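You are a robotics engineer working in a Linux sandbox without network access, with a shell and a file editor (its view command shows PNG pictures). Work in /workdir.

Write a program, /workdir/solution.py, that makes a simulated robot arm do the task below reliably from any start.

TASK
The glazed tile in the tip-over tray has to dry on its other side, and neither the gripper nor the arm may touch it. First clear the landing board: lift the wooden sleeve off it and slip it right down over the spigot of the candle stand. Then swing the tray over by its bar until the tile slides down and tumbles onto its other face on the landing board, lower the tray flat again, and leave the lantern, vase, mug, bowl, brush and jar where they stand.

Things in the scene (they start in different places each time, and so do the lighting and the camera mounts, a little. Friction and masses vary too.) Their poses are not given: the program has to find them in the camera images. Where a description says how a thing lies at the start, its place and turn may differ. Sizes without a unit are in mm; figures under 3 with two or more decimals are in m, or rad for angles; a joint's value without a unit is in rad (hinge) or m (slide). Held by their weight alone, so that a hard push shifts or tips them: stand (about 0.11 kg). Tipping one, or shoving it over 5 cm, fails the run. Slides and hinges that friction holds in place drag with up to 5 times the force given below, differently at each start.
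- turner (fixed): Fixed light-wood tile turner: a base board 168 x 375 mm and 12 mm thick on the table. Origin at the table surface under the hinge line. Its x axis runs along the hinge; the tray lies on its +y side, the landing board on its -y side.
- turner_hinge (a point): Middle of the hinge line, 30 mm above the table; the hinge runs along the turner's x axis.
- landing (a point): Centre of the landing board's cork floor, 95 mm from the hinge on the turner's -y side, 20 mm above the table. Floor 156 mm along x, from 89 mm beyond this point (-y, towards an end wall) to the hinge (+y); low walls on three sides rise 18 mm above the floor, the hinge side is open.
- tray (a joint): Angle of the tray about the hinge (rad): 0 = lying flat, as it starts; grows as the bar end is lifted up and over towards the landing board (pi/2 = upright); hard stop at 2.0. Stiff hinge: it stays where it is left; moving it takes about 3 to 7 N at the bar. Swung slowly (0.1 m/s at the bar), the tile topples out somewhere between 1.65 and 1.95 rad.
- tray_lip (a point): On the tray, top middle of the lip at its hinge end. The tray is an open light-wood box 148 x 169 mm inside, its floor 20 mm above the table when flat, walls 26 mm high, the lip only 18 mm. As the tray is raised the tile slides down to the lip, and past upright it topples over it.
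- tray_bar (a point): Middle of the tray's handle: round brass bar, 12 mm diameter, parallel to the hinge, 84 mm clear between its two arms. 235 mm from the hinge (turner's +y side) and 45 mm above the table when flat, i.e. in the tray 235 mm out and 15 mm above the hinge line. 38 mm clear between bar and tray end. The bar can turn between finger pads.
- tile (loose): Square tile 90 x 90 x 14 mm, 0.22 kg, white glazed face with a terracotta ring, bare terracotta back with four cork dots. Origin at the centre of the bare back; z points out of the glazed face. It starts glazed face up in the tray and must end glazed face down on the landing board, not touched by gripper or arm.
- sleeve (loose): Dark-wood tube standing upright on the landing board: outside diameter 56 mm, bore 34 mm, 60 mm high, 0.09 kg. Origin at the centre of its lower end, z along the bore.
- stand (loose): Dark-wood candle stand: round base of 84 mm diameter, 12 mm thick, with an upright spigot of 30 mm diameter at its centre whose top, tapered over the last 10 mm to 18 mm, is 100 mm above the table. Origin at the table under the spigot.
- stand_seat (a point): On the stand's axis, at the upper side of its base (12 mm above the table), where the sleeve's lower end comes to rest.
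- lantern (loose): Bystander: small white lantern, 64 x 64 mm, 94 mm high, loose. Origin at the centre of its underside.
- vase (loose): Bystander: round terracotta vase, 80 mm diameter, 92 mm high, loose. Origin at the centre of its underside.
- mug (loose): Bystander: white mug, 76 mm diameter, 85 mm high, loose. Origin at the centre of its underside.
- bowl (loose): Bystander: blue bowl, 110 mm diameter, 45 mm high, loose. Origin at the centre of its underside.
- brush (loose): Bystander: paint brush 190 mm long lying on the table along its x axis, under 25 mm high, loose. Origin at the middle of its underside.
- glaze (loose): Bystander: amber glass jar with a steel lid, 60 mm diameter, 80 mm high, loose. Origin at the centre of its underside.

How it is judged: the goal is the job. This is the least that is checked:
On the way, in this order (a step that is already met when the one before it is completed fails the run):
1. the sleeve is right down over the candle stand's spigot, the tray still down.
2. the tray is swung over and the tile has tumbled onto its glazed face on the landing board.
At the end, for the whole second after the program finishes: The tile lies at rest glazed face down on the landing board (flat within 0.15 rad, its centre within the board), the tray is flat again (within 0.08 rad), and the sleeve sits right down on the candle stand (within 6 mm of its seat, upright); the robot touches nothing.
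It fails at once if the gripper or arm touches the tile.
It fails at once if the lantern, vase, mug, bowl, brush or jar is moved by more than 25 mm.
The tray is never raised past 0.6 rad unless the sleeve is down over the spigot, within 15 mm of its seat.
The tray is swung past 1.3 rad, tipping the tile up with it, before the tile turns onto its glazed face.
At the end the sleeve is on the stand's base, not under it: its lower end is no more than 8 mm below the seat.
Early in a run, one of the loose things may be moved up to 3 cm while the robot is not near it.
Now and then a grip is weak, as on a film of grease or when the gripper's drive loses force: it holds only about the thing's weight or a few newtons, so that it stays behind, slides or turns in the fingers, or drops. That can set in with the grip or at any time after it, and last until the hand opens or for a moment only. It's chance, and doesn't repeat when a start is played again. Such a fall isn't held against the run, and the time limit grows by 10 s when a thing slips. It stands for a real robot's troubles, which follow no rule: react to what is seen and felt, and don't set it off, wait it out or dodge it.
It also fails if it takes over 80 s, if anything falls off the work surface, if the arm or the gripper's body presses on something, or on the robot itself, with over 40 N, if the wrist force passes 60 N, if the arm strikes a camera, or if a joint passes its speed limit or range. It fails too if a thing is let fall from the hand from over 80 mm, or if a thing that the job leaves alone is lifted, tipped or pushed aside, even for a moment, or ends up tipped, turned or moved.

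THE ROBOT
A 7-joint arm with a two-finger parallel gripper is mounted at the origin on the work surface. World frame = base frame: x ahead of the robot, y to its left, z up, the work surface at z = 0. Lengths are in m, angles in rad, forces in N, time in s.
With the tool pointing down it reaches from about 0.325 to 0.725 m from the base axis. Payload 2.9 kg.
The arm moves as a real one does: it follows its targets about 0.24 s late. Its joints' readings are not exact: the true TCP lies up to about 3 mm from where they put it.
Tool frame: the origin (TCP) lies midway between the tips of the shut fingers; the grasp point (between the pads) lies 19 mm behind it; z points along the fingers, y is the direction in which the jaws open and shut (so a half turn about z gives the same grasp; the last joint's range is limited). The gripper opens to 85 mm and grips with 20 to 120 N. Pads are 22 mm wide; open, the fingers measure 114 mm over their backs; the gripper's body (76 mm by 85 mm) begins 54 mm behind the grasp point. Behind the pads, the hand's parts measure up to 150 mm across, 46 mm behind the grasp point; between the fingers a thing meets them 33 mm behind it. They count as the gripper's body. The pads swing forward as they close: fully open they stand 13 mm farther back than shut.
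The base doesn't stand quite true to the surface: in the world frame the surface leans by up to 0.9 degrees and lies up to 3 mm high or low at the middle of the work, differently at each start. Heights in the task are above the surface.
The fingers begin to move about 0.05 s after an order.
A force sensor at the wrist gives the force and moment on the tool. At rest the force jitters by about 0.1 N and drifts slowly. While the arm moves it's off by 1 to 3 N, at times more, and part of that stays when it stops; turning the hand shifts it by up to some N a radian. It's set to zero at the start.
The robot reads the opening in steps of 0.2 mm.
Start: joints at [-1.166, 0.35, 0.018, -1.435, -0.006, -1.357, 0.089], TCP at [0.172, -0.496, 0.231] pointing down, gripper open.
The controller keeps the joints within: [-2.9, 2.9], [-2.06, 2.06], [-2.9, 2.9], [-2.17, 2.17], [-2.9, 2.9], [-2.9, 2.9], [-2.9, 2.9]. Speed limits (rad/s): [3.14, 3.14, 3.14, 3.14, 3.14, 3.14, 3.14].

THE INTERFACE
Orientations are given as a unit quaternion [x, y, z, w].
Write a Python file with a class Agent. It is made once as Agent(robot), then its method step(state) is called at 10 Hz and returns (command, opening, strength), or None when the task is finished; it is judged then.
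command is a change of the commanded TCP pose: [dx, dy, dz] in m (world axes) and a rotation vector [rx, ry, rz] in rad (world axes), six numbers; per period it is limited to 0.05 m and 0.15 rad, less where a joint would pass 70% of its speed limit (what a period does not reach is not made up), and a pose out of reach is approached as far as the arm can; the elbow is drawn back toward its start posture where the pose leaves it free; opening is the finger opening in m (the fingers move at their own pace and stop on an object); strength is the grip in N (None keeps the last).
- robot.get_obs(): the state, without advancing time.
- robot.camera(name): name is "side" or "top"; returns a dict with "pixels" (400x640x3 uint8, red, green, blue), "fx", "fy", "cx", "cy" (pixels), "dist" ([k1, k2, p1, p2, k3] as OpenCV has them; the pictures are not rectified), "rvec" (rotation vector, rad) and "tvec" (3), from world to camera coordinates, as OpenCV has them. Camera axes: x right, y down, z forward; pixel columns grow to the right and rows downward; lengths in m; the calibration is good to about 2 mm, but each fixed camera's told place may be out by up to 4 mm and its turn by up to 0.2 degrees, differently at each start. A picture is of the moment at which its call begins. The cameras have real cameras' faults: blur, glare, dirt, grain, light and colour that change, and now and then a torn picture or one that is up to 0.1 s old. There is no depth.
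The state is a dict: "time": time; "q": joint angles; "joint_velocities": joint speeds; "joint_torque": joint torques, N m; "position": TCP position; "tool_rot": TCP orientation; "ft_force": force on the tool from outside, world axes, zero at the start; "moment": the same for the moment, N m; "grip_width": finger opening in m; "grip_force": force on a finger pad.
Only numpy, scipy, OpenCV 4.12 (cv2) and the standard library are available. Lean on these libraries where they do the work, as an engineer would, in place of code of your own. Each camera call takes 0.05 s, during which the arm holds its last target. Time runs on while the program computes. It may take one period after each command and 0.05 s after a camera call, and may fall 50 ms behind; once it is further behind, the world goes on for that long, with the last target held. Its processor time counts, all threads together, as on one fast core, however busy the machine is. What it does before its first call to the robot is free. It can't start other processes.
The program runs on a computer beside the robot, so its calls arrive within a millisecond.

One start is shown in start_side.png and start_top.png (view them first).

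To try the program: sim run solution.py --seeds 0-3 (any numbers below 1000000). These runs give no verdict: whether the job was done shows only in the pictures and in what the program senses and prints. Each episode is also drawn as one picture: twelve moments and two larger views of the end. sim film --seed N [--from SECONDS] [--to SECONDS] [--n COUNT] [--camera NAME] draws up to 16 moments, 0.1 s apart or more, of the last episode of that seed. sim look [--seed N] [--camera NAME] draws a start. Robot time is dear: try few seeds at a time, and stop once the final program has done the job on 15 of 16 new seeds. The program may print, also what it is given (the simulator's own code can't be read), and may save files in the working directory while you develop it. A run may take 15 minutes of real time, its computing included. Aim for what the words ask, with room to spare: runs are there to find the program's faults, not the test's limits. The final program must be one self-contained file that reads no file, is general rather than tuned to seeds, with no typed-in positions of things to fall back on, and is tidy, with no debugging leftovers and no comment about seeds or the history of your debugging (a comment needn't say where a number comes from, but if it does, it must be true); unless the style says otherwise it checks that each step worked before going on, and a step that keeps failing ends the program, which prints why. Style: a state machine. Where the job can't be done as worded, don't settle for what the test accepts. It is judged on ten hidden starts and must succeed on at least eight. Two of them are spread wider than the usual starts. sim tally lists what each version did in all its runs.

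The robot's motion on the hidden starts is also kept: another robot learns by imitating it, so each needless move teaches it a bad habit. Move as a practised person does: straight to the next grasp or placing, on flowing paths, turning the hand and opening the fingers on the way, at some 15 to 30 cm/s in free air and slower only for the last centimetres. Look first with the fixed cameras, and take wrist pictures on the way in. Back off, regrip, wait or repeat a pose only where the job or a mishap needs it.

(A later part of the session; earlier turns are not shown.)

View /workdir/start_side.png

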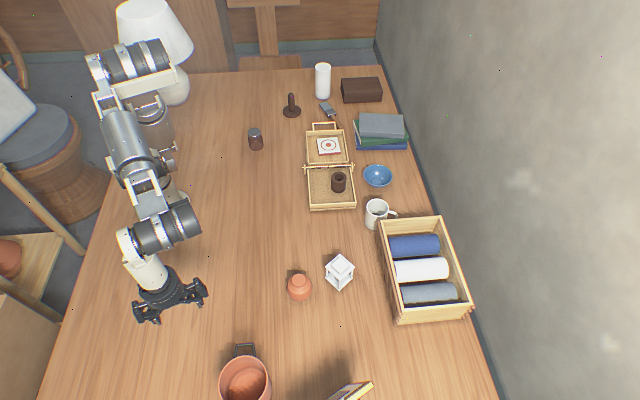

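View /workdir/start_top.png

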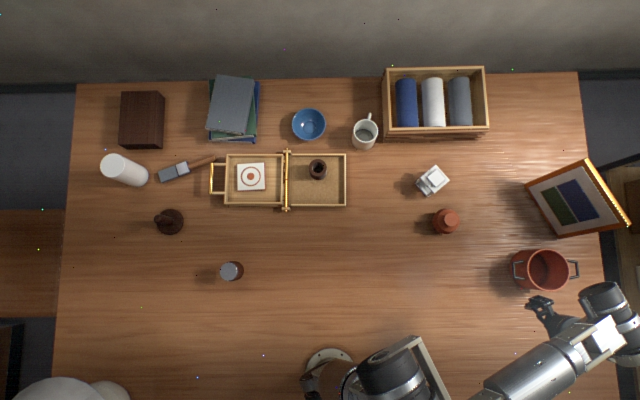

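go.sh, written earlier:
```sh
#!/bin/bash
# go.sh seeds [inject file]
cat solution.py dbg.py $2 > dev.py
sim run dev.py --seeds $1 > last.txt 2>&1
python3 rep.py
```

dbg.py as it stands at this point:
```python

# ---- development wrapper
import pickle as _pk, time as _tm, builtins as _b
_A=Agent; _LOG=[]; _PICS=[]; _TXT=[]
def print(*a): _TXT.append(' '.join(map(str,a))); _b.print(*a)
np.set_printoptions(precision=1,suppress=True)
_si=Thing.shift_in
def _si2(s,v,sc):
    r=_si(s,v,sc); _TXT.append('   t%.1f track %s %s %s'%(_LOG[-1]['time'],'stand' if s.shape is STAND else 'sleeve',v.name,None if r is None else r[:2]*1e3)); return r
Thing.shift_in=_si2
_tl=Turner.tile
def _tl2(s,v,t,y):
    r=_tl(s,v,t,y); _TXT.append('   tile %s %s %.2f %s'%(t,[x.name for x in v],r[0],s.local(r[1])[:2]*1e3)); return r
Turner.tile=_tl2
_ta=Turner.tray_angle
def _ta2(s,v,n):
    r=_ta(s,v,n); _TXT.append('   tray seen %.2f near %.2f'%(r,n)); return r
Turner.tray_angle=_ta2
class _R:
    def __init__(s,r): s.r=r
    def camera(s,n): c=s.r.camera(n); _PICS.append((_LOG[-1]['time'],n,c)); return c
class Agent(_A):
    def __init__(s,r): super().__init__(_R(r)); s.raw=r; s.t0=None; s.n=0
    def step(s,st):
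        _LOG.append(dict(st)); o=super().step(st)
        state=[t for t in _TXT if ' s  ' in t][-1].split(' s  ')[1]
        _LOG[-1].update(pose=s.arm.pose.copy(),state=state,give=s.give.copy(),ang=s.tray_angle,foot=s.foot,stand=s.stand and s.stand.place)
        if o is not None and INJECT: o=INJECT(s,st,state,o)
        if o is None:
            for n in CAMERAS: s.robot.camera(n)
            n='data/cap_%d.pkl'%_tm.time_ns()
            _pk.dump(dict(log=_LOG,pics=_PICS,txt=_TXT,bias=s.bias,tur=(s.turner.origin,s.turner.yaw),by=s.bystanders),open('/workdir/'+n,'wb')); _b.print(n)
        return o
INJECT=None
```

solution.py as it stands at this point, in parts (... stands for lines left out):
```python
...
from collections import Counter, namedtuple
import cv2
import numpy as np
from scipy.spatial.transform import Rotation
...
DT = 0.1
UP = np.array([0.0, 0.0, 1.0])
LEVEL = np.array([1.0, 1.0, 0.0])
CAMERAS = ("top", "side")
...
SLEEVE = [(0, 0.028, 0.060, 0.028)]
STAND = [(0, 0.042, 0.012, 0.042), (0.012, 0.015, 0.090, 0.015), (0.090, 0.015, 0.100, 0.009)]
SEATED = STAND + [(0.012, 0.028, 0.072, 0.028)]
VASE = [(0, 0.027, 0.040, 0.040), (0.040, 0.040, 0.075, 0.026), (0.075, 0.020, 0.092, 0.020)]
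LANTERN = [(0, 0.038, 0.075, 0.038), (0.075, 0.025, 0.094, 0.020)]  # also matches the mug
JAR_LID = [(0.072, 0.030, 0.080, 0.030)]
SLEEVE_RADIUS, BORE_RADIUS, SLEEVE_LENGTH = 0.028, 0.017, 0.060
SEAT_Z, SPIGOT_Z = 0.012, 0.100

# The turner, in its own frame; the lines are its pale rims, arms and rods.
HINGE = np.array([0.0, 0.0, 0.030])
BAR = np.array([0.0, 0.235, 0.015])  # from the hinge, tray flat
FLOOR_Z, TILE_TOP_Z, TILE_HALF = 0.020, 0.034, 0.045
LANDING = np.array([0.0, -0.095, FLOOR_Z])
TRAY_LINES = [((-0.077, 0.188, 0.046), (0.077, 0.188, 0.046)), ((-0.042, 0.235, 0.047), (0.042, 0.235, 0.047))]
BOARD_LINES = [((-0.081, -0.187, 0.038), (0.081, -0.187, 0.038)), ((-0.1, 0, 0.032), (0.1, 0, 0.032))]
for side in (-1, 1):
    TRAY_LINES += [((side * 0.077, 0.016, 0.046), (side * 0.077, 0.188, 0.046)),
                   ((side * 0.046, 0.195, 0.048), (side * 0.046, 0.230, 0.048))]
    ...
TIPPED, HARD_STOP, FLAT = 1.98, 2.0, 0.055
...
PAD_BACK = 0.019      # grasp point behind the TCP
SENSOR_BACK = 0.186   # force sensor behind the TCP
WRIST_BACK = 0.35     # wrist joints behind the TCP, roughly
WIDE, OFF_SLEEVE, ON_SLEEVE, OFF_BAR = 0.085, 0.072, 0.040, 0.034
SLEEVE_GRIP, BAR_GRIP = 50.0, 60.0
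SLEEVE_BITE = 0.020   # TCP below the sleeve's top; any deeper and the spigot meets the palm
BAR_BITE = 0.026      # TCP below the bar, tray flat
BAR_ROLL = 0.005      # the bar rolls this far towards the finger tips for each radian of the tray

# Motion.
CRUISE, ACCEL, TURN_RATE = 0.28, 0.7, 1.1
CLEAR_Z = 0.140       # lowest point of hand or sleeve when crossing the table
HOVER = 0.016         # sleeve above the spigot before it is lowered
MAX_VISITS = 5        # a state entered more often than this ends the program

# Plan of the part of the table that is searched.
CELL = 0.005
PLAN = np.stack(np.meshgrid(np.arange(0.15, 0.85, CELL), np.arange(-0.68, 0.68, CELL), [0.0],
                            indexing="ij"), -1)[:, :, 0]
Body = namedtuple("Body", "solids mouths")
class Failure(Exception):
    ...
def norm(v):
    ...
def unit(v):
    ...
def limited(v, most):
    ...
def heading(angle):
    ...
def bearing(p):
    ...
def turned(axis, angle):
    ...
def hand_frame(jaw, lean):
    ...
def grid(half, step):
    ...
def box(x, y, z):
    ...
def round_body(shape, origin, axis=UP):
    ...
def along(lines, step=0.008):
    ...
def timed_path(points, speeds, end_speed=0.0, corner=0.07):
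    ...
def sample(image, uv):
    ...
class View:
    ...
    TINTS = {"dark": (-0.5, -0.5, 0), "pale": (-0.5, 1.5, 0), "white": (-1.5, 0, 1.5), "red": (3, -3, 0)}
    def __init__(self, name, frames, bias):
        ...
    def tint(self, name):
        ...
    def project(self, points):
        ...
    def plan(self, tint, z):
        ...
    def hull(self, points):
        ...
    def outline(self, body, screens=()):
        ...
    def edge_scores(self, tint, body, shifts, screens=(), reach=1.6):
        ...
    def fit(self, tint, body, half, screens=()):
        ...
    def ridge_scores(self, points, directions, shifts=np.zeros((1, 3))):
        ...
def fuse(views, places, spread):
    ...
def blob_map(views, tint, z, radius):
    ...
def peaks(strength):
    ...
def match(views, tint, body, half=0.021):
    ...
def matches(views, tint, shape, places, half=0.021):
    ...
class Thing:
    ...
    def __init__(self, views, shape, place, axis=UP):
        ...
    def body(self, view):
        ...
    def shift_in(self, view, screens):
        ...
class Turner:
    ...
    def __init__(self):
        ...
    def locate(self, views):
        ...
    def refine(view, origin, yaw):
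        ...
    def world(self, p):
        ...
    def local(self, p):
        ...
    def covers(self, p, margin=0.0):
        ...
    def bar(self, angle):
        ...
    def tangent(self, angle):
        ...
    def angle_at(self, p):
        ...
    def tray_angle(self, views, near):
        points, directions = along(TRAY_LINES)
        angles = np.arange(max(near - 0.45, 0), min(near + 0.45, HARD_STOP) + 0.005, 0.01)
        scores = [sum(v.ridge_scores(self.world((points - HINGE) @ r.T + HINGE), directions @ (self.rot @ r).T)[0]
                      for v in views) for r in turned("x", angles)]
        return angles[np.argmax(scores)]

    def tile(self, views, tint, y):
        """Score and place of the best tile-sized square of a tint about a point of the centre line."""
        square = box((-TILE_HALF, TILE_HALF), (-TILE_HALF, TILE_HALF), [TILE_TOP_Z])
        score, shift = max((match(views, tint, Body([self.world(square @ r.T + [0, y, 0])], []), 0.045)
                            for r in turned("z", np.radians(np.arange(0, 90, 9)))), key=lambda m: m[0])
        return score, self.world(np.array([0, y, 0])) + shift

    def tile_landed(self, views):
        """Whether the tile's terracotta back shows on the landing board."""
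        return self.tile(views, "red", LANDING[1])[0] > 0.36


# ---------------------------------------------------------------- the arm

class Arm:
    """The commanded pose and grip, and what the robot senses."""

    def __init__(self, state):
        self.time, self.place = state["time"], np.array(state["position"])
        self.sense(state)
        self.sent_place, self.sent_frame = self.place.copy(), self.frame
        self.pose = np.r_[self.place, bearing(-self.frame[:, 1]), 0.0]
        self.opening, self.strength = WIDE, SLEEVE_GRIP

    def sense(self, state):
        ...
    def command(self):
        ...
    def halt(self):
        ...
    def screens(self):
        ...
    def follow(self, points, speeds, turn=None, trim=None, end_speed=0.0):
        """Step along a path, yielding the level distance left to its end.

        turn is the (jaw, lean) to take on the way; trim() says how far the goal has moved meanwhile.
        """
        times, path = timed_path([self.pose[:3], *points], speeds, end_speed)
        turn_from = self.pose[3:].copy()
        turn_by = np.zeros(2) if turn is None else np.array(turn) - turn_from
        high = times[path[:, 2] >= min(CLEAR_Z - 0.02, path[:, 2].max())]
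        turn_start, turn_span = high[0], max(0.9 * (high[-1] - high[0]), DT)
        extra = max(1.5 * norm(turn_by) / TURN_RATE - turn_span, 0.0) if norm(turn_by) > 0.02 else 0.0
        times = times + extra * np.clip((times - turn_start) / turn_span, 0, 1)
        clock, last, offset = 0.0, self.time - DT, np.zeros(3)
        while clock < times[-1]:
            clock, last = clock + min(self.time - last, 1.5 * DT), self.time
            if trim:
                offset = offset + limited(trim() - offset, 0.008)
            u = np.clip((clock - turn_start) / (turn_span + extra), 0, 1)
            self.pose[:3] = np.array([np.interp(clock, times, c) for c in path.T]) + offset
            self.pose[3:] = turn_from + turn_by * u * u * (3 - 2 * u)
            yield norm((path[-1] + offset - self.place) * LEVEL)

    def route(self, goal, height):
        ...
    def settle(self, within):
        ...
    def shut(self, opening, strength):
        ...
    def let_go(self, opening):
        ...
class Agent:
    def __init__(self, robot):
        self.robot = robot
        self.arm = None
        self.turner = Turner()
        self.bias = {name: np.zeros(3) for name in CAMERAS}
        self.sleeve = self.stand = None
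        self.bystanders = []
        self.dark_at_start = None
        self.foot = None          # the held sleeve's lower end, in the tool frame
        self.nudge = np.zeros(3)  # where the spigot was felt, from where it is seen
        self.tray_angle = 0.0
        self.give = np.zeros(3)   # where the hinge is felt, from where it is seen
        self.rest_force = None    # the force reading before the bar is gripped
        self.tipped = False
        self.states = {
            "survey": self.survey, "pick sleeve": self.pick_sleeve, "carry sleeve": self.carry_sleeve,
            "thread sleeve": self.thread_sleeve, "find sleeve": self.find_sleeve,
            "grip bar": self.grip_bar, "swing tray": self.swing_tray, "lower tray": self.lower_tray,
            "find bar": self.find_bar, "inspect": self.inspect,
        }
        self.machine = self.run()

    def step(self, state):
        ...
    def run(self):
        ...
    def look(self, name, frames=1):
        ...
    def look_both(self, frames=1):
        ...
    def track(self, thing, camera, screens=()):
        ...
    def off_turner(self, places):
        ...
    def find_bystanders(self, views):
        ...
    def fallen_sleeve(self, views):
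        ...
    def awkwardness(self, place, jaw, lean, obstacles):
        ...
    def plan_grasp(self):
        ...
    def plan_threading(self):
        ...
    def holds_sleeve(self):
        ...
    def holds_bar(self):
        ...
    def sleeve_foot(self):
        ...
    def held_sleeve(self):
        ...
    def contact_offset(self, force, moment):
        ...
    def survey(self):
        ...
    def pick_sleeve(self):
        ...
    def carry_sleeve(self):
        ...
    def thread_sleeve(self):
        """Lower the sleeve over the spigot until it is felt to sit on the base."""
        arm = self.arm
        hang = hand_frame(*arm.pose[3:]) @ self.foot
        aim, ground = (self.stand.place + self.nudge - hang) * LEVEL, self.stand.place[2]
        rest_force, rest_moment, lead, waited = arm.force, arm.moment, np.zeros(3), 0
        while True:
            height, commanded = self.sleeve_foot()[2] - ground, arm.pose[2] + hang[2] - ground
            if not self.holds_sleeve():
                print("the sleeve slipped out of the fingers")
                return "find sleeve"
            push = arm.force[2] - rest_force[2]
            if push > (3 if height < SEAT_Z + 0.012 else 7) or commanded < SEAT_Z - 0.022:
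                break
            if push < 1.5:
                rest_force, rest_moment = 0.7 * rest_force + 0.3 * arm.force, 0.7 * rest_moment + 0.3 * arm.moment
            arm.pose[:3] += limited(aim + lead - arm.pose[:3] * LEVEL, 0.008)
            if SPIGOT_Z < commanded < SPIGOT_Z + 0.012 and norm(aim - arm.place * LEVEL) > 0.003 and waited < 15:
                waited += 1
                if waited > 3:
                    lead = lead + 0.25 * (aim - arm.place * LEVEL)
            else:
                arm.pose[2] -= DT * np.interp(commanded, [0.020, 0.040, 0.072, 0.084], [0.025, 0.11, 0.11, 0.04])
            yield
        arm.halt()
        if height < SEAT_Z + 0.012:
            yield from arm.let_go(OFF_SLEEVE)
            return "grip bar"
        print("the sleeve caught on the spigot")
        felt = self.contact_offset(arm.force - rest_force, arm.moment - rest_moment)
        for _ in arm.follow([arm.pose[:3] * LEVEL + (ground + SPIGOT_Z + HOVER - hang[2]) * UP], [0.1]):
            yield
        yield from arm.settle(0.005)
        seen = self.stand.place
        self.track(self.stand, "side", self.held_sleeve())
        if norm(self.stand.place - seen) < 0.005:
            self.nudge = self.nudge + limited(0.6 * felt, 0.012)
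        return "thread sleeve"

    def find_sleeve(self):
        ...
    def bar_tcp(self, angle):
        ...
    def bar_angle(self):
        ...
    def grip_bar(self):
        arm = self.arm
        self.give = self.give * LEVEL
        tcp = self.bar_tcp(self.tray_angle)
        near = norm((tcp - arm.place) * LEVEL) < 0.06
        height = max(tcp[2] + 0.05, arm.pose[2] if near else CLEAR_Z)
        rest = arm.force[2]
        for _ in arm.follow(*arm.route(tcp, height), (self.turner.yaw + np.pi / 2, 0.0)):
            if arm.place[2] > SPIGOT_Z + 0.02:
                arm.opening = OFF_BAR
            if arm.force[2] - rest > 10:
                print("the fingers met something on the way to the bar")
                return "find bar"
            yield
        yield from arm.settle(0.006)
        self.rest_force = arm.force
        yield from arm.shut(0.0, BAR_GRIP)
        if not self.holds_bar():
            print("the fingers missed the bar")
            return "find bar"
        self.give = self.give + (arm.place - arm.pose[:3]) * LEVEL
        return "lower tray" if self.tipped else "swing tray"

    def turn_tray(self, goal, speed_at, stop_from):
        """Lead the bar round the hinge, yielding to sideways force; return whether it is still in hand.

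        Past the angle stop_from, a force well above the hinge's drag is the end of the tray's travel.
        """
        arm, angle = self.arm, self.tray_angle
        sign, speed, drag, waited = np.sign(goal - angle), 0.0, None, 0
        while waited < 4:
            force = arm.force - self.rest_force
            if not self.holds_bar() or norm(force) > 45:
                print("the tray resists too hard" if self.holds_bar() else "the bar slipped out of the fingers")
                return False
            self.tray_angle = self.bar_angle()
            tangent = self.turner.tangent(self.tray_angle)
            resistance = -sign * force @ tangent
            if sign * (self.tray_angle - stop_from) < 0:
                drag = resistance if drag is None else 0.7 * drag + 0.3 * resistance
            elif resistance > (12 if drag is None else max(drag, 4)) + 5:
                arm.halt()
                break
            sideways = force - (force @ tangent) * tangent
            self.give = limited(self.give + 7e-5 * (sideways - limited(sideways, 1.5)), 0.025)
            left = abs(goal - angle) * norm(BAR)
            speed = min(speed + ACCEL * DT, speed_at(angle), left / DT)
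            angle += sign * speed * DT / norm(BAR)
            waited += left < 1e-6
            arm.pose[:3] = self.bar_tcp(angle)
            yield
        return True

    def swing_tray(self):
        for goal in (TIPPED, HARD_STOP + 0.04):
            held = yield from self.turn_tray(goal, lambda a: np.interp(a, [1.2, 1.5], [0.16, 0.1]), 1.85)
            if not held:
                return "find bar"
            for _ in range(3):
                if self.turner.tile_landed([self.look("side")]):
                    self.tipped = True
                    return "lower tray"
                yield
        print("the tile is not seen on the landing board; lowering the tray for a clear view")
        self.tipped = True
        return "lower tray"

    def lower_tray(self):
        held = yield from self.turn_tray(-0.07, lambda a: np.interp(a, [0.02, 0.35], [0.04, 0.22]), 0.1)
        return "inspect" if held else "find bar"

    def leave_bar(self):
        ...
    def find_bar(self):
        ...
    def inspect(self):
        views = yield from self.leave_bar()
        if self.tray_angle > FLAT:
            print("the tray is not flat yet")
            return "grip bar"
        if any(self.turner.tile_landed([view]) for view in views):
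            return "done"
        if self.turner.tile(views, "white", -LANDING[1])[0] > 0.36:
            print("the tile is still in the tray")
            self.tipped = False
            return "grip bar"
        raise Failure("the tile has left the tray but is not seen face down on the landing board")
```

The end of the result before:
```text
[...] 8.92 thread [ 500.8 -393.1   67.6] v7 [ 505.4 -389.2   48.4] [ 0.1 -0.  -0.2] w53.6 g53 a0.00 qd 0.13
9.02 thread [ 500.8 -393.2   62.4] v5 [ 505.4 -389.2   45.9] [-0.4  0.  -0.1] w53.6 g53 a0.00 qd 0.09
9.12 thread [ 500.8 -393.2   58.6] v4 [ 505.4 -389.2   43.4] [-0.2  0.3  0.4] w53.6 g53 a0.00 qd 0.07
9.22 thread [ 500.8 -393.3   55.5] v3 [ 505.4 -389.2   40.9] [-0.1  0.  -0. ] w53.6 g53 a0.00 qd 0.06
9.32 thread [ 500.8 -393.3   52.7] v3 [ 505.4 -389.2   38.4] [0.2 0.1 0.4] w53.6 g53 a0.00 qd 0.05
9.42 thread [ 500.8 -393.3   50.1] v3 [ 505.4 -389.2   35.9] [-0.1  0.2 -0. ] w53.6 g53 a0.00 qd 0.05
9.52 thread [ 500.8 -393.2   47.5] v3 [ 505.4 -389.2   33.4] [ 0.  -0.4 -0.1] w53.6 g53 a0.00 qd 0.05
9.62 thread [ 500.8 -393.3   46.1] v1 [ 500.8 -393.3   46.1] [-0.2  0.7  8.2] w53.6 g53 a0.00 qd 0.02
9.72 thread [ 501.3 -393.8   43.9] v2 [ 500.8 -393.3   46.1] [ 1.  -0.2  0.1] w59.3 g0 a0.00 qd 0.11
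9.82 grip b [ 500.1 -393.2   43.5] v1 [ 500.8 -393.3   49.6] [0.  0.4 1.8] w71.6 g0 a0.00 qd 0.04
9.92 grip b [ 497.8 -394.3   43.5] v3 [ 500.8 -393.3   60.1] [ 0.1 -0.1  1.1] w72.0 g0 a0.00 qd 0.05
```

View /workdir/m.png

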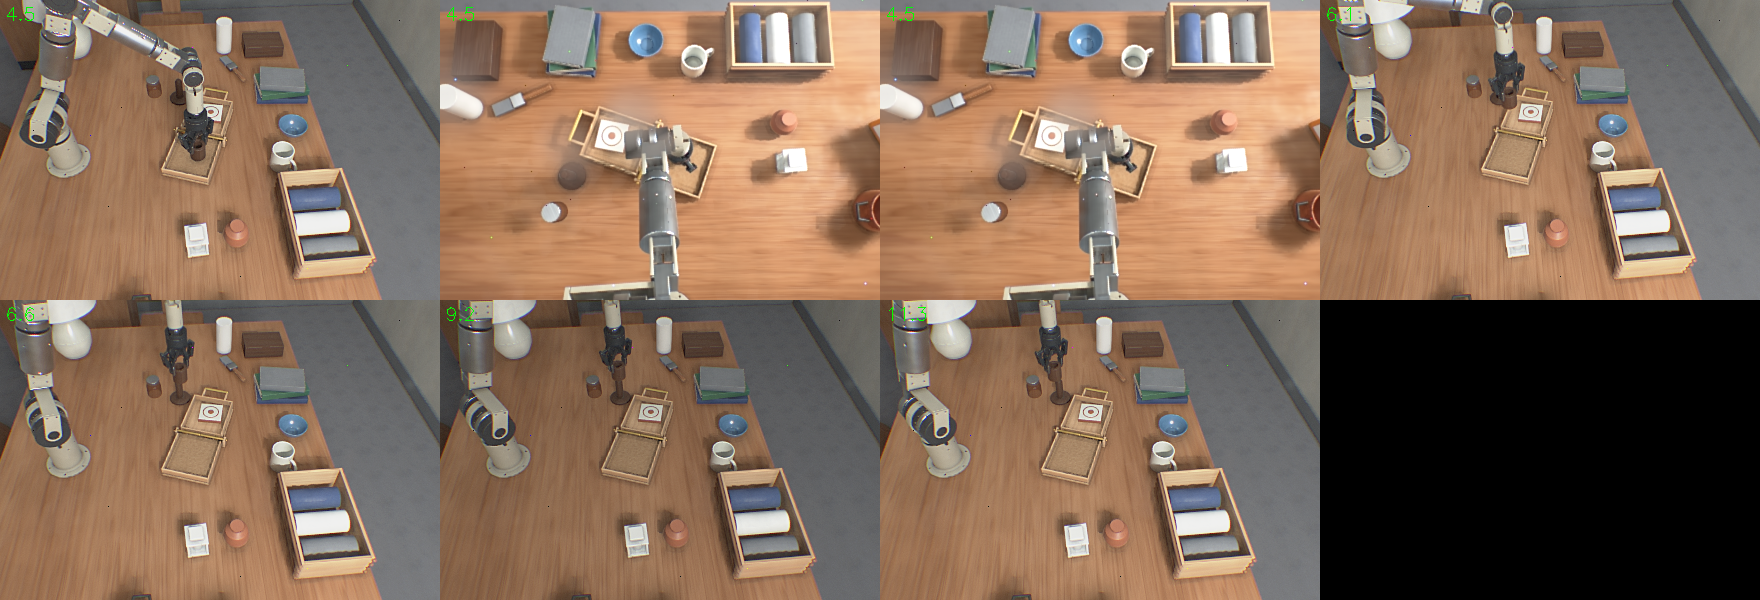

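```bash
cd /workdir; cat > t6.py <<'E'
import pickle,numpy as np
from solution import *
np.set_printoptions(precision=1,suppress=True,linewidth=200)
for s in (0,3,4,5,6,7,15,17,8,9,10,11):
    L=pickle.load(open('data/r%d.pkl'%s,'rb'))['log']
    t=np.array([l['time'] for l in L]); P=np.array([l['position'] for l in L]); C=np.array([l['pose'][:3] for l in L]); st=np.array([l['state'] for l in L])
    ts=np.r_[t[1:]-.1,t[-1]]
    D=np.mean([np.stack([np.interp(t-d,ts,C[:,k]) for k in range(3)],-1) for d in(.2,.27,.34,.41,.48)],0); E=(P-D)*1e3
    R=np.array([Rotation.from_matrix(Rotation.from_quat(l['tool_rot']).as_matrix()@hand_frame(*l['pose'][3:]).T).as_rotvec() for l in L])
    r0=Rotation.from_quat(L[0]['tool_rot']).as_matrix()
    print(s,'nominal-start',(np.array([.172,-.496,.231])-P[0])*1e3,*[np.median(E[(st==n)],0) for n in('pick sleeve','carry sleeve','thread sleeve','grip bar')],'tilt0',r0[:2,2]*1e3,'%.4f'%bearing(-r0[:,1]),np.median(R[st=='thread sleeve'],0)*1e3, (L[0]['q']-[-1.166, 0.35, 0.018, -1.435, -0.006, -1.357, 0.089])*1e3)
    if s in(0,7,4,11):
      for l,e in list(zip(L,E))[::3]:
        if l['state'] in('swing tray','lower tray') and l['ang']>.6: print('     a%.2f'%l['ang'],e,l['ft_force'],l['give']*1e3)
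E
python3 t6.py
```

```text
0 nominal-start [-3.6 -3.7  5.4] [-3.3 -3.3  5.3] [-3.2 -5.8  5.2] [-3.5 -3.6  5.9] [-4.1 -3.5  6.7] tilt0 [ 1.6 12.6] 0.3374 [-12.3  -2.6  -3.6] [ 2.   4.9  4.3 -6.4  4.9  0.8  1.6]
     a0.69 [-2.3 -2.9  0. ] [  0.3  -0.3 -10.5] [0.4 1.  0.9]
     a0.92 [-4.4 -7.7  3.1] [ -3.5  -1.9 -20.1] [-0.4 -0.6 -1.4]
     a1.12 [-3.6 -7.1  3.6] [ -1.8  -3.9 -26.4] [-1.4 -2.6 -5.9]
     a1.30 [-1.7 -3.6  5.4] [  4.7   0.1 -29.3] [ -1.2  -4.3 -11.7]
     a1.44 [-0.2  1.9  9.2] [ 11.6   1.7 -19. ] [  0.2  -5.3 -16.2]
     a1.56 [-0.2  5.3 13.3] [ 2.5  5.9 -1.1] [  0.9  -5.6 -17.4]
     a1.68 [-0.9  5.3 14.9] [-2.7  7.   8.1] [  0.3  -5.5 -16.7]
     a1.80 [-0.7  4.6 14.2] [-1.1  4.6 -1.8] [ -0.1  -5.3 -16.8]
     a1.91 [ 0.1  5.  13.5] [-0.6  6.5  1. ] [ -0.3  -5.  -17.2]
     a1.94 [-0.   3.4 13.2] [ 0.9  7.3 -1.5] [ -0.5  -4.7 -17.9]
     a1.87 [-3.6 -6.8 11.2] [-0.  -3.6 -1.1] [  0.1  -4.5 -18.7]
     a1.68 [ -8.5 -19.4  14.4] [-22.1  -7.9  28.8] [ -2.   -4.5 -15.5]
     a1.37 [ -4.  -10.7  17.8] [-6.6 -1.5 25.3] [-4.7 -3.4 -9.3]
     a1.10 [ -1.4 -11.   16.7] [-1.9 -0.7 19.3] [-4.9 -2.2 -6. ]
     a0.82 [ 0.2 -7.6 15.7] [ 0.8  0.2 12.6] [-4.3 -1.2 -4.2]
3 nominal-start [-3.3 -3.1  2.5] [-3.3 -3.4  3.6] [-2.2 -3.   1.6] [-3.2 -3.2  2.8] [-1.5 -4.   6. ] tilt0 [-0.6  5.5] 0.3402 [-4.5 -3.  -6.4] [ 3.9 -0.2  4.3 -6.3 -0.   1.2  1.7]
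4 nominal-start [-1.8 -0.   2.8] [-2.2 -0.8  4.4] [-2.   0.1 -0.5] [-1.6 -0.1  3.3] [-1.2  2.3  4.9] tilt0 [4.7 5.9] 0.3310 [-7.5  1.2  2.9] [-4.   4.7  4.2  0.2  5.   1.3  1.9]
     a0.75 [-3.5 11.8 -7.4] [ 1.9  9.6 -4.1] [5.3 6.4 0.8]
     a0.95 [-2.9 14.9 -6. ] [-1.4 12.1  5.1] [5.  7.3 2.1]
     a1.15 [-1.9 15.5 -3.5] [ 0.2 15.   8.7] [4.6 8.3 4.4]
     a1.34 [-1.1 13.5 -2.1] [-0.7 10.7 15. ] [4.2 9.  7.2]
     a1.49 [-0.6 11.2 -2.1] [ 2.3  7.8 -1.1] [4.1 9.1 8.4]
     a1.62 [-0.2 10.8 -1.6] [ 3.7  8.7 -0.4] [4.4 9.1 8.1]
     a1.75 [-0.4 10.1  0.6] [4.1 4.6 2.6] [4.8 9.1 8.1]
     a1.89 [-0.9  7.6  1.6] [3.5 3.1 5. ] [5.1 8.9 8.6]
     a1.95 [-1.2  7.4  1.4] [4.2 4.7 0.8] [5.4 8.8 8.6]
     a1.95 [-2.6 -4.4 -3.7] [ 7.4 -1.6 -7.7] [6.1 9.  8.1]
     a1.77 [ -4.1 -14.5  -3.4] [  1.   -6.8 -15.8] [6.6 9.4 6.7]
     a1.53 [ -5.6 -23.2   2.9] [-5.1 -7.8  9.7] [6.2 9.5 7.2]
     a1.23 [ -5.4 -20.1   7.3] [-9.5 -4.5  9.6] [ 4.6 10.1 10.1]
     a0.94 [ -4.4 -17.5   7.8] [-11.4  -1.4  10.6] [ 2.6 11.  11.5]
     a0.64 [ -2.9 -13.5   6.8] [-7.7 -2.3  7.5] [ 0.9 11.6 12.1]
5 nominal-start [-4.6 -4.   5.4] [-4.2 -3.6  5.3] [-4.2 -3.8  6. ] [-4.4 -3.9  5.7] [-2.2 -4.6  9.4] tilt0 [ 1.6 12.6] 0.3394 [-12.3   3.   -5.6] [ 4.1  4.9  4.3 -6.4  4.9  0.7  1.7]
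6 nominal-start [-0.6 -2.4  2.7] [-0.2 -2.8  4.6] [-0.7 -2.4  2.1] [-0.5 -2.4  3.2] [-0.2 -2.   4.3] tilt0 [3.8 7.6] 0.3314 [-7.   4.4  2.4] [-4.2 -0.2  4.2 -6.3  4.9  1.1  1.3]
7 nominal-start [-4.7 -4.1  2.7] [-4.2 -4.1  3.6] [-4.2 -3.9  3. ] [-4.7 -4.1  3.2] [-2.5 -4.9  5.8] tilt0 [3.5 8.2] 0.3397 [-7.7  4.4 -5.8] [ 4.2 -0.2  4.4 -6.2  4.9  0.4  1.6]
     a0.74 [-4.5 -1.6 -3.9] [  0.3   2.4 -12.9] [5.7 4.4 1.2]
     a0.97 [-6.3 -6.  -0.4] [ -2.5  -2.3 -22.6] [ 5.1  2.6 -1.5]
     a1.17 [-5.7 -4.7  0.7] [ -2.3   0.1 -27.5] [ 4.2  0.8 -6.1]
     a1.35 [-4.6 -1.8  3.4] [ -2.8   6.2 -18.9] [  3.6  -0.1 -10.5]
     a1.50 [-3.5  0.4  6.9] [ -2.7   8.3 -12.8] [  2.9  -0.1 -13.3]
     a1.62 [-2.6  0.5  9.3] [-2.3  9.  -5.4] [  2.3   0.1 -14.7]
     a1.74 [-2.   0.  10.4] [-2.7  8.6 -0.2] [  1.8   0.3 -15.1]
     a1.87 [-1.7 -1.2  9.9] [ 0.2  6.2 -5.9] [  1.6   0.6 -15.9]
     a1.95 [-0.7  1.6 10.8] [-0.3  8.7 -2.6] [  1.5   1.1 -16.9]
     a1.96 [-1.6 -4.   9.5] [ 0.9  2.3 -3.1] [  1.4   1.4 -17.5]
     a1.84 [ -3.7 -14.1   9.8] [-0.7 -3.9 -6.1] [  2.1   2.  -19. ]
     a1.64 [ -6.6 -28.3  15.2] [-24.9  -7.5  28.4] [ -0.7   2.  -15.9]
     a1.32 [ -1.7 -15.   18.7] [-5.3 -2.  24.4] [ -3.1   2.8 -10.3]
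     a1.04 [  1.5 -13.4  17.5] [ 0.5  1.2 16.3] [-3.2  4.  -7.2]
     a0.76 [  2.6 -10.6  16.9] [ 0.2  2.7 12.5] [-2.8  5.2 -5.5]
15 nominal-start [-4.1 -1.1 -0. ] [-2.8 -1.7  2.5] [-3.8 -2.  -1.1] [-4.  -1.   0.3] [-3.6 -0.2  2.8] tilt0 [1.3 0.5] 0.3403 [-0.1  1.  -6.5] [ 4.  -0.2  4.3  0.2 -0.4 -0.   1.8]
17 nominal-start [-4.1 -1.3  2.5] [-3.6 -1.8  3.5] [-3.5 -0.6  2.4] [-4.  -1.3  3. ] [-2.6 -2.   5.7] tilt0 [-1.1  5.7] 0.3405 [-5.6 -0.4 -6.7] [ 4.1  4.7  4.3  0.3 -0.5 -0.9  1.8]
8 nominal-start [-0.2  0.8  2.6] [0.8 0.1 3.8] [-1.   0.8  1.2] [-0.2  0.7  2.8] [0.3 2.5 4.6] tilt0 [0.1 3.7] 0.3323 [-3.7  0.7  1.6] [-4.2  4.7  4.2  0.2 -0.3  1.5  1.5]
9 nominal-start [-0.4  0.7 -0. ] [ 0.9 -0.8  2.4] [-0.6  3.4 -0.3] [-0.2  0.7  0.3] [1.9 0.9 4.4] tilt0 [ 2.3 -0.7] 0.3321 [1.  1.8 2.1] [-4.1 -0.2  4.3  0.3  0.   1.4  1.8]
10 nominal-start [-0.2  0.5 -0. ] [ 1.5 -0.1  2.4] [-0.4 -3.8 -0.3] [-0.1  0.6  0.7] [-0.6  0.7  1.6] tilt0 [1.7 0. ] 0.3323 [0.5 1.7 1.6] [-4.2 -0.2  4.3  0.2 -0.2  0.5  1.5]
11 nominal-start [-1.6 -2.8  5.5] [-1.4 -3.1  5.4] [3.6 3.4 0.8] [ 1.4 -0.1  1.1] [3.  0.8 3.6] tilt0 [ 1.9 12.2] 0.3331 [-0.9 -2.7  0.3] [-2.2  4.9  4.3 -6.5  4.9  1.4  1.7]
     a0.62 [-0.2 12.  -8.4] [ 4.   8.1 -3.1] [5.1 4.1 0.5]
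     a0.80 [ 1.  16.7 -7.6] [ 2.6 13.5 -0.7] [5.2 4.7 1.1]
     a1.00 [ 2.5 20.6 -5. ] [-0.2 17.1 12.3] [4.9 6.2 3.2]
     a1.20 [ 3.4 20.8 -1.4] [-1.4 17.8 20.7] [4.1 8.1 7.3]
     a1.38 [ 3.6 16.9 -0.1] [-6.4 13.2 17. ] [ 2.5  9.4 10.9]
     a1.53 [ 4.1 12.4 -1.6] [0.8 8.5 7.9] [ 1.4  9.9 12.9]
     a1.66 [ 5.1 10.8 -2.5] [1.7 7.8 6.6] [ 1.2  9.9 13.7]
     a1.79 [ 5.5 10.6 -1.6] [1.8 6.4 3.1] [ 1.1  9.8 13.9]
     a1.89 [ 5.7 10.8  0.5] [ 4.3  4.9 -3.2] [ 1.4  9.9 13.4]
     a1.92 [4.8 8.7 0.4] [ 3.5  4.9 -1.7] [ 1.8 10.  12.9]
     a1.86 [-0.4 -5.  -4.9] [ 3.1 -5.4 -5.1] [ 2.9 10.1 12. ]
     a1.65 [ -4.9 -14.9  -4.1] [-1.7 -7.3 -4.2] [ 3.3 10.1 11.4]
     a1.37 [ -6.  -16.2   0.7] [-6.6 -4.2 10.1] [ 2.9 10.3 12.1]
     a1.08 [ -4.8 -13.8   1.3] [-5.4 -0.9 10.8] [ 2.2 11.2 13.8]
     a0.79 [ -3.9 -14.5   1.7] [-11.2  -2.5   5.5] [ 1.  11.8 14.2]
```

```bash
cd /workdir; cat > p3.py <<'E'
exec(open('ed.py').read())
rep('''        self.sent_place, self.sent_frame = self.place.copy(), self.frame
        self.pose = np.r_[self.place, bearing(-self.frame[:, 1]), 0.0]
''','''        # Commands are changes of the controller's target, which the resting arm misses by some mm.
        self.pose = np.array(START_POSE)
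        if norm(self.place - self.pose[:3]) > 0.015:
            self.pose = np.r_[self.place, bearing(-self.frame[:, 1]), 0.0]
        self.sent_place, self.sent_frame = self.pose[:3].copy(), hand_frame(*self.pose[3:])
''')
rep("CRUISE, ACCEL","START_POSE = (0.172, -0.496, 0.231, 0.334, 0.0)\nCRUISE, ACCEL")
rep('''            if trim:
                offset = offset + limited(trim() - offset, 0.008)
''','''            if trim and clock > turn_start:
                offset = offset + limited(trim() - offset, 0.008)
''')
a=s.index("        rest_force, rest_moment, lead, waited"); b=s.index("        for _ in arm.follow([arm.pose[:3] * LEVEL + (ground")
s=s[:a]+'''        rest_force, rest_moment, lead, waited, pressed = arm.force, arm.moment, np.zeros(3), 0, []
        while len(pressed) < 4:
            height, commanded = self.sleeve_foot()[2] - ground, arm.pose[2] + hang[2] - ground
            if not self.holds_sleeve():
                print("the sleeve slipped out of the fingers")
                return "find sleeve"
            push = arm.force[2] - rest_force[2]
            if height < SEAT_Z + 0.012 and (push > 3 or commanded < SEAT_Z - 0.022):
                arm.halt()
                yield from arm.let_go(OFF_SLEEVE)
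                return "grip bar"
            if push < 1.5:
                rest_force, rest_moment = 0.7 * rest_force + 0.3 * arm.force, 0.7 * rest_moment + 0.3 * arm.moment
            arm.pose[:3] += limited(aim + lead - arm.pose[:3] * LEVEL, 0.008)
            if push > 5:  # ease off, and give the taper a moment to draw the stand in
                pressed.append((push, self.contact_offset(arm.force - rest_force, arm.moment - rest_moment)))
                arm.pose[2] = arm.place[2] - 0.002
            elif commanded < SEAT_Z - 0.022:
                raise Failure("the arm does not follow the sleeve down")
            elif SPIGOT_Z < commanded < SPIGOT_Z + 0.012 and norm(aim - arm.place * LEVEL) > 0.0035 and waited < 15:
                waited += 1
                if waited > 4:
                    lead = lead + 0.2 * (aim - arm.place * LEVEL)
            else:
                arm.pose[2] -= DT * np.interp(commanded, [0.018, 0.038, 0.072, 0.084], [0.025, 0.11, 0.11, 0.04])
            yield
        print("the sleeve caught on the spigot")
        felt = max(pressed, key=lambda p: p[0])[1]
        missed_by = arm.place * LEVEL - aim
'''+s[b:]
rep("self.nudge + limited(0.6 * felt, 0.012)","self.nudge + missed_by + unit(felt) * np.clip(norm(felt) - 0.011, 0.005, 0.014)")
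rep("BAR_ROLL = 0.005 ","BAR_ROLL = 0.004 ")
rep("        self.give = self.give + (arm.place - arm.pose[:3]) * LEVEL\n","        self.give = self.give + arm.place - tcp\n")
rep("        sign, speed, drag, waited = np.sign(goal - angle), 0.0, None, 0\n","        sign, speed, ease, drag, waited = np.sign(goal - angle), 0.0, np.zeros(3), None, 0\n")
rep('''            sideways = force - (force @ tangent) * tangent
            self.give = limited(self.give + 7e-5 * (sideways - limited(sideways, 1.5)), 0.025)
''','''            radial = np.cross(tangent, self.turner.rot[:, 0])
            self.give = self.give + 0.25 * ((arm.place - self.bar_tcp(self.tray_angle)) @ radial) * radial
            ease += 0.3 * (2e-4 * (force - (force @ tangent) * tangent) - ease)
''')
rep("            arm.pose[:3] = self.bar_tcp(angle)\n","            arm.pose[:3] = self.bar_tcp(angle) + ease\n            arm.pose[2] = max(arm.pose[2], self.turner.origin[2] + 0.006)\n")
rep("np.interp(a, [0.02, 0.35], [0.04, 0.22])","np.interp(a, [0.02, 0.35, 1.0, 1.5], [0.04, 0.22, 0.22, 0.15])")
rep("# where the hinge is felt, from where it is seen","# where the bar's arc is felt, from where it is seen")
open('solution.py','w').write(s)
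E
python3 p3.py; cat > t7.py <<'E'
import pickle,glob; from solution import *
View.TINTS.update(a=(1.5,-3,0),b=(2,-3,0),c=(2,-4,1),d=(2,-3,-0.5))
np.set_printoptions(precision=2,suppress=True,linewidth=200)
T=Turner(); POS=[];NEG=[]
for f in sorted(glob.glob('data/r*.pkl')):
    d=pickle.load(open(f,'rb')); T.origin,T.yaw=d['tur']; T.rot=turned('z',T.yaw)
    tl=[l['time'] for l in d['log'] if l['state']=='lower tray'][0]
    P=[p for p in d['pics'] if p[0]>tl-.2][:3]; N=[d['pics'][0],d['pics'][3]]+[p for p in d['pics'] if p[0]<tl-3][-1:]
    sc=lambda p:[T.tile([View(p[1],[p[2]],d['bias'][p[1]])],t,-.095)[0] for t in('red','a','b','c','d')]
    POS+=[sc(p) for p in P]; NEG+=[sc(p) for p in N]
    print(f,T.tile([View(p[1],[p[2]],d['bias'][p[1]]) for p in N[:2]],'white',.095)[0],T.tile([View(p[1],[p[2]],d['bias'][p[1]]) for p in d['pics'][-2:]],'white',.095)[0])
print(np.sort(POS,0)[:7],np.median(POS,0)); print(np.sort(NEG,0)[-4:])
E
python3 t7.py
```

```text
data/r0.pkl 0.69407284 0.26964033
data/r10.pkl 0.70916116 0.25531805
data/r11.pkl 0.56937647 0.16221522
data/r15.pkl 0.6197423 0.27051118
data/r17.pkl 0.6639924 0.22926657
data/r3.pkl 0.7152535 0.33905917
data/r4.pkl 0.6747845 0.2973639
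data/r5.pkl 0.6360096 0.37775803
data/r6.pkl 0.7015461 0.2613094
data/r7.pkl 0.6964227 0.27106225
data/r8.pkl 0.673151 0.31787422
data/r9.pkl 0.63780624 0.25570768
[[0.   0.   0.   0.01 0.  ]
 [0.31 0.32 0.31 0.3  0.34]
 [0.37 0.33 0.36 0.33 0.37]
 [0.37 0.36 0.36 0.34 0.38]
 [0.38 0.37 0.37 0.35 0.38]
 [0.42 0.37 0.37 0.38 0.38]
 [0.43 0.38 0.38 0.38 0.39]] [0.59 0.43 0.45 0.45 0.45]
[[0.37 0.47 0.45 0.46 0.47]
 [0.39 0.48 0.45 0.47 0.48]
 [0.4  0.51 0.49 0.47 0.52]
 [0.48 0.52 0.51 0.51 0.52]]
```

```bash
cd /workdir; cat > p4.py <<'E'
exec(open('ed.py').read())
a=s.index("    def tile(self"); b=s.index("# ---------------------------------------------------------------- the arm")
s=s[:a]+'''    def tile_contrast(self, view, tint, side):
        """How much a patch of the tile's size stands out in a tint on the tray's (+1) or landing's (-1) floor."""
        floor = box(np.linspace(-0.068, 0.068, 35), side * np.linspace(0.02, 0.17, 38), [TILE_TOP_Z])
        values = sample(view.tint(tint), view.project(self.world(floor))[None])
        return np.percentile(values, 80) - np.percentile(values, 40)

    def tile_landed(self, view):
        return self.tile_contrast(view, "red", -1) > 0.2

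    def tile_in_tray(self, view):
        return self.tile_contrast(view, "white", 1) > 0.25


'''+s[b:]
rep('tile_landed([self.look("side")])','tile_landed(self.look("side"))')
rep('any(self.turner.tile_landed([view]) for view in views)','any(map(self.turner.tile_landed, views))')
rep('self.turner.tile(views, "white", -LANDING[1])[0] > 0.36','any(map(self.turner.tile_in_tray, views))')
rep("FLOOR_Z, TILE_TOP_Z, TILE_HALF = 0.020, 0.034, 0.045","FLOOR_Z, TILE_TOP_Z = 0.020, 0.034")
open('solution.py','w').write(s)
s=open('dbg.py').read()
a=s.index("_tl=Turner"); b=s.index("_ta=Turner")
s=s[:a]+'''_tl=Turner.tile_contrast
def _tl2(s,v,t,y):
    r=_tl(s,v,t,y); _TXT.append('   tile %s %s %.2f'%(t,v.name,r)); return r
Turner.tile_contrast=_tl2
'''+s[b:]
open('dbg.py','w').write(s)
E
python3 p4.py; cat > t7.py <<'E'
import pickle,glob; from solution import *
np.set_printoptions(precision=2,suppress=True,linewidth=200)
T=Turner()
for f in sorted(glob.glob('data/r*.pkl')):
    d=pickle.load(open(f,'rb')); T.origin,T.yaw=d['tur']; T.rot=turned('z',T.yaw)
    tl=[l['time'] for l in d['log'] if l['state']=='lower tray'][0]
    P=[p for p in d['pics'] if p[0]>tl-.2][:3]; N=[d['pics'][0],d['pics'][3]]; E=[p for p in d['pics'] if p[0]<tl-3 and p[1]=='side'][-1:]
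    sc=lambda P,t,s:np.array([T.tile_contrast(View(p[1],[p[2]],d['bias'][p[1]]),t,s) for p in P])
    print(f,'red +',sc(P,'red',-1),'-',sc(E+N,'red',-1),'white +',sc(N,'white',1),'-',sc(P[1:],'white',1))
E
python3 t7.py; ./go.sh 0,5,7,12,100-103
```

```text
data/r0.pkl red + [0.51 0.33 0.5 ] - [0.02 0.07 0.05] white + [0.45 0.49] - [0.04 0.03]
data/r10.pkl red + [0.5  0.63 0.55] - [0.02 0.14 0.05] white + [0.67 0.49] - [0.07 0.06]
data/r11.pkl red + [0.52 0.   0.57] - [0.13 0.11 0.04] white + [0.08 0.49] - [0.  0.1]
data/r15.pkl red + [0.28 0.45 0.27] - [0.06 0.04 0.11] white + [0.6  0.22] - [0.07 0.02]
data/r17.pkl red + [0.54 0.51 0.52] - [0.06 0.48 0.08] white + [0.58 0.54] - [0.09 0.05]
data/r3.pkl red + [0.46 0.29 0.44] - [0.56 0.15 0.04] white + [0.5  0.45] - [0.14 0.07]
data/r4.pkl red + [0.57 0.58 0.53] - [0.19 0.07 0.13] white + [0.68 0.48] - [0.07 0.06]
data/r5.pkl red + [0.39 0.19 0.33] - [0.22 0.16 0.31] white + [0.26 0.4 ] - [0.08 0.11]
data/r6.pkl red + [0.66 0.44 0.63] - [0.02 0.09 0.05] white + [0.64 0.48] - [0.07 0.04]
data/r7.pkl red + [0.57 0.41 0.54] - [0.48 0.14 0.14] white + [0.58 0.48] - [0.12 0.07]
data/r8.pkl red + [0.57 0.62 0.56] - [0.02 0.1  0.08] white + [0.67 0.53] - [0.04 0.04]
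data/r9.pkl red + [0.52 0.33 0.45] - [0.54 0.42 0.03] white + [0.34 0.49] - [0.09 0.03]
seed 0: ran (21.07 s, 0.12 s of it while the program computed)
  peaks : {'wrist_N': 32.68, 'joint_speed': 0.36}
    0.0 s  survey | 0.0 s  pick sleeve | t1.7 track sleeve top [0. 0.] | t2.0 track sleeve side [ 0.  -0.5] | t2.6 track sleeve side [0.5 0. ] | 4.0 s  carry sleeve | t4.0 track stand top [  5.  -20.5] | t4.0 track stand top [  4.5 -20.5] | t5.5 track stand side None | t6.1 track stand side [0.5 1.5] | 6.4 s  thread sleeve | 8.7 s  grip bar | 11.4 s  swing tray | tile red side 0.51 | 15.3 s  lower tray | 18.7 s  inspect | tray seen 0.00 near -0.00 | tile red top 0.30 | 19.6 s  done
    thread: end z 51.7 foot [ 0.2  0.5 40.3] jaw 0.65 stand [40.8 29.5] Fmax high [1.  0.8 1.3] Fmax [ 3.8  1.1 26.1]
    swing tray give [0.8 0.1 1.7] [ 0.7 -0.1  0.4] ang 1.95 Fmax 14    lower tray give [ 0.7 -0.1  0.3] [ 0.7 -0.2  0.8] ang 0.00 Fmax 22
seed 5: ran (22.65 s, 0.3 s of it while the program computed)
  peaks : {'wrist_N': 37.19, 'joint_speed': 0.25}
    0.0 s  survey | 0.0 s  pick sleeve | t1.6 track sleeve top [0.5 0. ] | t1.9 track sleeve side [0.5 1. ] | t2.5 track sleeve side [0.  0.5] | 3.9 s  carry sleeve | t3.9 track stand top [0. 0.] | t5.0 track stand side [-27.   12.5] | t5.0 track stand side [-27.  12.] | t5.5 track stand side [1.5 0.5] | 5.9 s  thread sleeve | 8.6 s  grip bar | 13.1 s  swing tray | tile red side 0.38 | 17.0 s  lower tray | 20.2 s  inspect | tray seen 0.01 near 0.00 | tile red top 0.18 | tile red side 0.34 | 21.1 s  done
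    thread: end z 45.4 foot [-0.5  1.8 41.1] jaw 0.20 stand [ 49.7 -39.6] Fmax high [1.3 1.  0.7] Fmax [ 1.3  2.9 15.8]
    swing tray give [-1.   0.3  0.5] [-0.7 -0.7 -2.1] ang 1.95 Fmax 14    lower tray give [-0.7 -0.6 -2.2] [-0.9 -0.   0.2] ang 0.02 Fmax 22
seed 7: ran (24.12 s, 0.17 s of it while the program computed)
  peaks : {'wrist_N': 23.37, 'joint_speed': 0.26}
    0.0 s  survey | 0.0 s  pick sleeve | t2.0 track sleeve top [0. 0.] | t2.3 track sleeve side [-0.5  0. ] | t3.0 track sleeve side [-0.5 -0.5] | 4.2 s  carry sleeve | t4.2 track stand top [-13.5  -7.5] | t4.2 track stand top [-13.5  -7.5] | t6.3 track stand side [-0.5  0. ] | t6.7 track stand side [-0.5  0. ] | 7.1 s  thread sleeve | 9.5 s  grip bar | 14.4 s  swing tray | tile red side 0.59 | 18.3 s  lower tray | 21.7 s  inspect | tray seen 0.01 near 0.00 | tile red top 0.43 | 22.6 s  done
    thread: end z 44.5 foot [-0.5  4.3 41. ] jaw 0.20 stand [ 43.5 -47.1] Fmax high [0.7 0.8 1.2] Fmax [0.7 1.8 5.7]
    swing tray give [-1.4  4.3  1.3] [-1.6  2.9 -0.7] ang 1.95 Fmax 14    lower tray give [-1.6  3.  -0.7] [-1.4  4.   3.4] ang 0.01 Fmax 22
seed 12: ran (22.94 s, 0.09 s of it while the program computed)
  peaks : {'wrist_N': 32.61, 'joint_speed': 0.28}
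    0.0 s  survey | 0.0 s  pick sleeve | t2.0 track sleeve top [0. 0.] | t2.3 track sleeve side [0. 1.] | t3.0 track sleeve side [0.  0.5] | 4.3 s  carry sleeve | t4.3 track stand top [-13.    9.5] | t4.3 track stand top [-13.   9.] | t5.9 track stand side [ 0.5 -1.5] | t6.3 track stand side [ 0.5 -1. ] | 6.7 s  thread sleeve | 9.0 s  grip bar | 13.3 s  swing tray | tile red side 0.32 | 17.2 s  lower tray | 20.5 s  inspect | tray seen 0.00 near -0.00 | tile red top 0.55 | 21.4 s  done
    thread: end z 50.1 foot [ 0.2  4.2 39.8] jaw 0.20 stand [ 34.4 -24.4] Fmax high [0.8 0.7 1.5] Fmax [ 4.4  4.9 27.6]
    swing tray give [0.1 1.8 0.9] [0.6 3.9 1.5] ang 1.94 Fmax 16    lower tray give [0.6 4.  1.4] [0.1 1.8 3. ] ang 0.00 Fmax 19
seed 100: ran (22.77 s, 0.33 s of it while the program computed)
  peaks : {'wrist_N': 27.52, 'joint_speed': 0.23}
    0.0 s  survey | 0.0 s  pick sleeve | t2.0 track sleeve top [ 1.  -0.5] | t2.3 track sleeve side [ 0. -1.] | t2.9 track sleeve side [ 0.  -0.5] | 4.3 s  carry sleeve | t4.3 track stand top [10.5 19.5] | t4.3 track stand top [12. 17.] | t5.8 track stand side [-0.5  0.5] | t6.3 track stand side [-0.5  0.5] | 6.6 s  thread sleeve | 8.9 s  grip bar | 13.1 s  swing tray | tile red side 0.33 | 17.0 s  lower tray | 20.4 s  inspect | tray seen 0.00 near -0.01 | tile red top 0.53 | 21.3 s  done
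    thread: end z 52.3 foot [-0.4  4.5 41.2] jaw 0.20 stand [ 36.1 -32. ] Fmax high [0.5 0.8 0.7] Fmax [ 2.3  3.1 21.5]
    swing tray give [1.5 8.8 1.9] [ 2.  10.3  2. ] ang 1.94 Fmax 18    lower tray give [ 2.  10.3  1.9] [1.4 8.4 0.7] ang -0.00 Fmax 19
seed 101: ran (22.63 s, 0.18 s of it while the program computed)
  peaks : {'wrist_N': 28.88, 'joint_speed': 0.3}
    0.0 s  survey | 0.0 s  pick sleeve | t1.8 track sleeve top [0. 0.] | t2.0 track sleeve side [1. 0.] | t2.7 track sleeve side [1. 0.] | 4.0 s  carry sleeve | t4.0 track stand top [-22.5   2. ] | t4.0 track stand top [-23.   2.] | t4.3 track stand side [-2.5 -0.5] | t5.4 track stand side [-2. -1.] | 5.8 s  thread sleeve | 8.4 s  grip bar | 13.0 s  swing tray | tile red side 0.55 | 16.9 s  lower tray | 20.2 s  inspect | tray seen 0.00 near -0.00 | tile red top 0.40 | 21.1 s  done
    thread: end z 51.2 foot [-2.2  0.1 41.3] jaw -0.15 stand [ 54.7 -30.2] Fmax high [0.9 0.8 1.4] Fmax [0.9 0.8 4.9]
    swing tray give [-1.9  4.5  0.5] [-2.   6.5  0.5] ang 1.94 Fmax 23    lower tray give [-2.   6.5  0.4] [-1.9  4.5  1.7] ang 0.01 Fmax 18
seed 102: ran (21.63 s, 0.18 s of it while the program computed)
  peaks : {'wrist_N': 31.71, 'joint_speed': 0.31}
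    0.0 s  survey | 0.0 s  pick sleeve | t1.3 track sleeve top [0. 0.] | t1.6 track sleeve side [0. 0.] | t2.3 track sleeve side [-0.5  0.5] | 3.6 s  carry sleeve | t3.6 track stand top [-23.   -1.5] | t3.6 track stand top [-23.   -1.5] | t3.9 track stand side [-0.5 -2.5] | t5.0 track stand side [-0.5 -1.5] | 5.5 s  thread sleeve | 8.2 s  grip bar | 12.1 s  swing tray | tile red side 0.50 | 16.0 s  lower tray | 19.2 s  inspect | tray seen 0.00 near 0.00 | tile red top 0.39 | 20.1 s  done
    thread: end z 44.9 foot [-0.6 -0.1 41.2] jaw 0.20 stand [ 60.2 -33.6] Fmax high [0.8 1.  1.4] Fmax [ 0.8  1.  11.9]
    swing tray give [0.2 2.8 1.1] [ 0.2  2.7 -2.1] ang 1.95 Fmax 19    lower tray give [ 0.2  2.8 -2.2] [ 0.2  2.5 -1.5] ang 0.02 Fmax 20
seed 103: ran (23.72 s, 0.27 s of it while the program computed)
  peaks : {'wrist_N': 28.03, 'joint_speed': 0.26}
    0.0 s  survey | 0.0 s  pick sleeve | t2.1 track sleeve top [0. 0.] | t2.3 track sleeve side [0. 1.] | t3.0 track sleeve side [0.  0.5] | 4.3 s  carry sleeve | t4.3 track stand top [-13.5 -11. ] | t4.3 track stand top [-13.5 -11. ] | t6.3 track stand side [-0.5  0. ] | t6.7 track stand side [-1.  0.] | 7.1 s  thread sleeve | 9.5 s  grip bar | 14.2 s  swing tray | tile red side 0.45 | 18.1 s  lower tray | 21.3 s  inspect | tray seen 0.00 near 0.01 | tile red top 0.31 | 22.2 s  done
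    thread: end z 48.8 foot [-0.3  4.6 40.5] jaw 0.20 stand [ 47.7 -45.2] Fmax high [1.3 0.7 1.3] Fmax [1.3 0.8 6.4]
    swing tray give [ 1.2 -4.8  1.4] [ 0.8 -3.2  0. ] ang 1.93 Fmax 19    lower tray give [ 0.8 -3.2 -0.1] [ 1.1 -4.4  2.2] ang 0.02 Fmax 14
seed 0 drawn, picture: /workdir/pics/film_47_0.png
seed 5 drawn, picture: /workdir/pics/film_47_5.png
seed 7 drawn, picture: /workdir/pics/film_47_7.png
seed 12 drawn, picture: /workdir/pics/film_47_12.png
seed 100 drawn, picture: /workdir/pics/film_47_100.png
seed 101 drawn, picture: /workdir/pics/film_47_101.png
seed 102 drawn, picture: /workdir/pics/film_47_102.png
seed 103 drawn, picture: /workdir/pics/film_47_103.png
```

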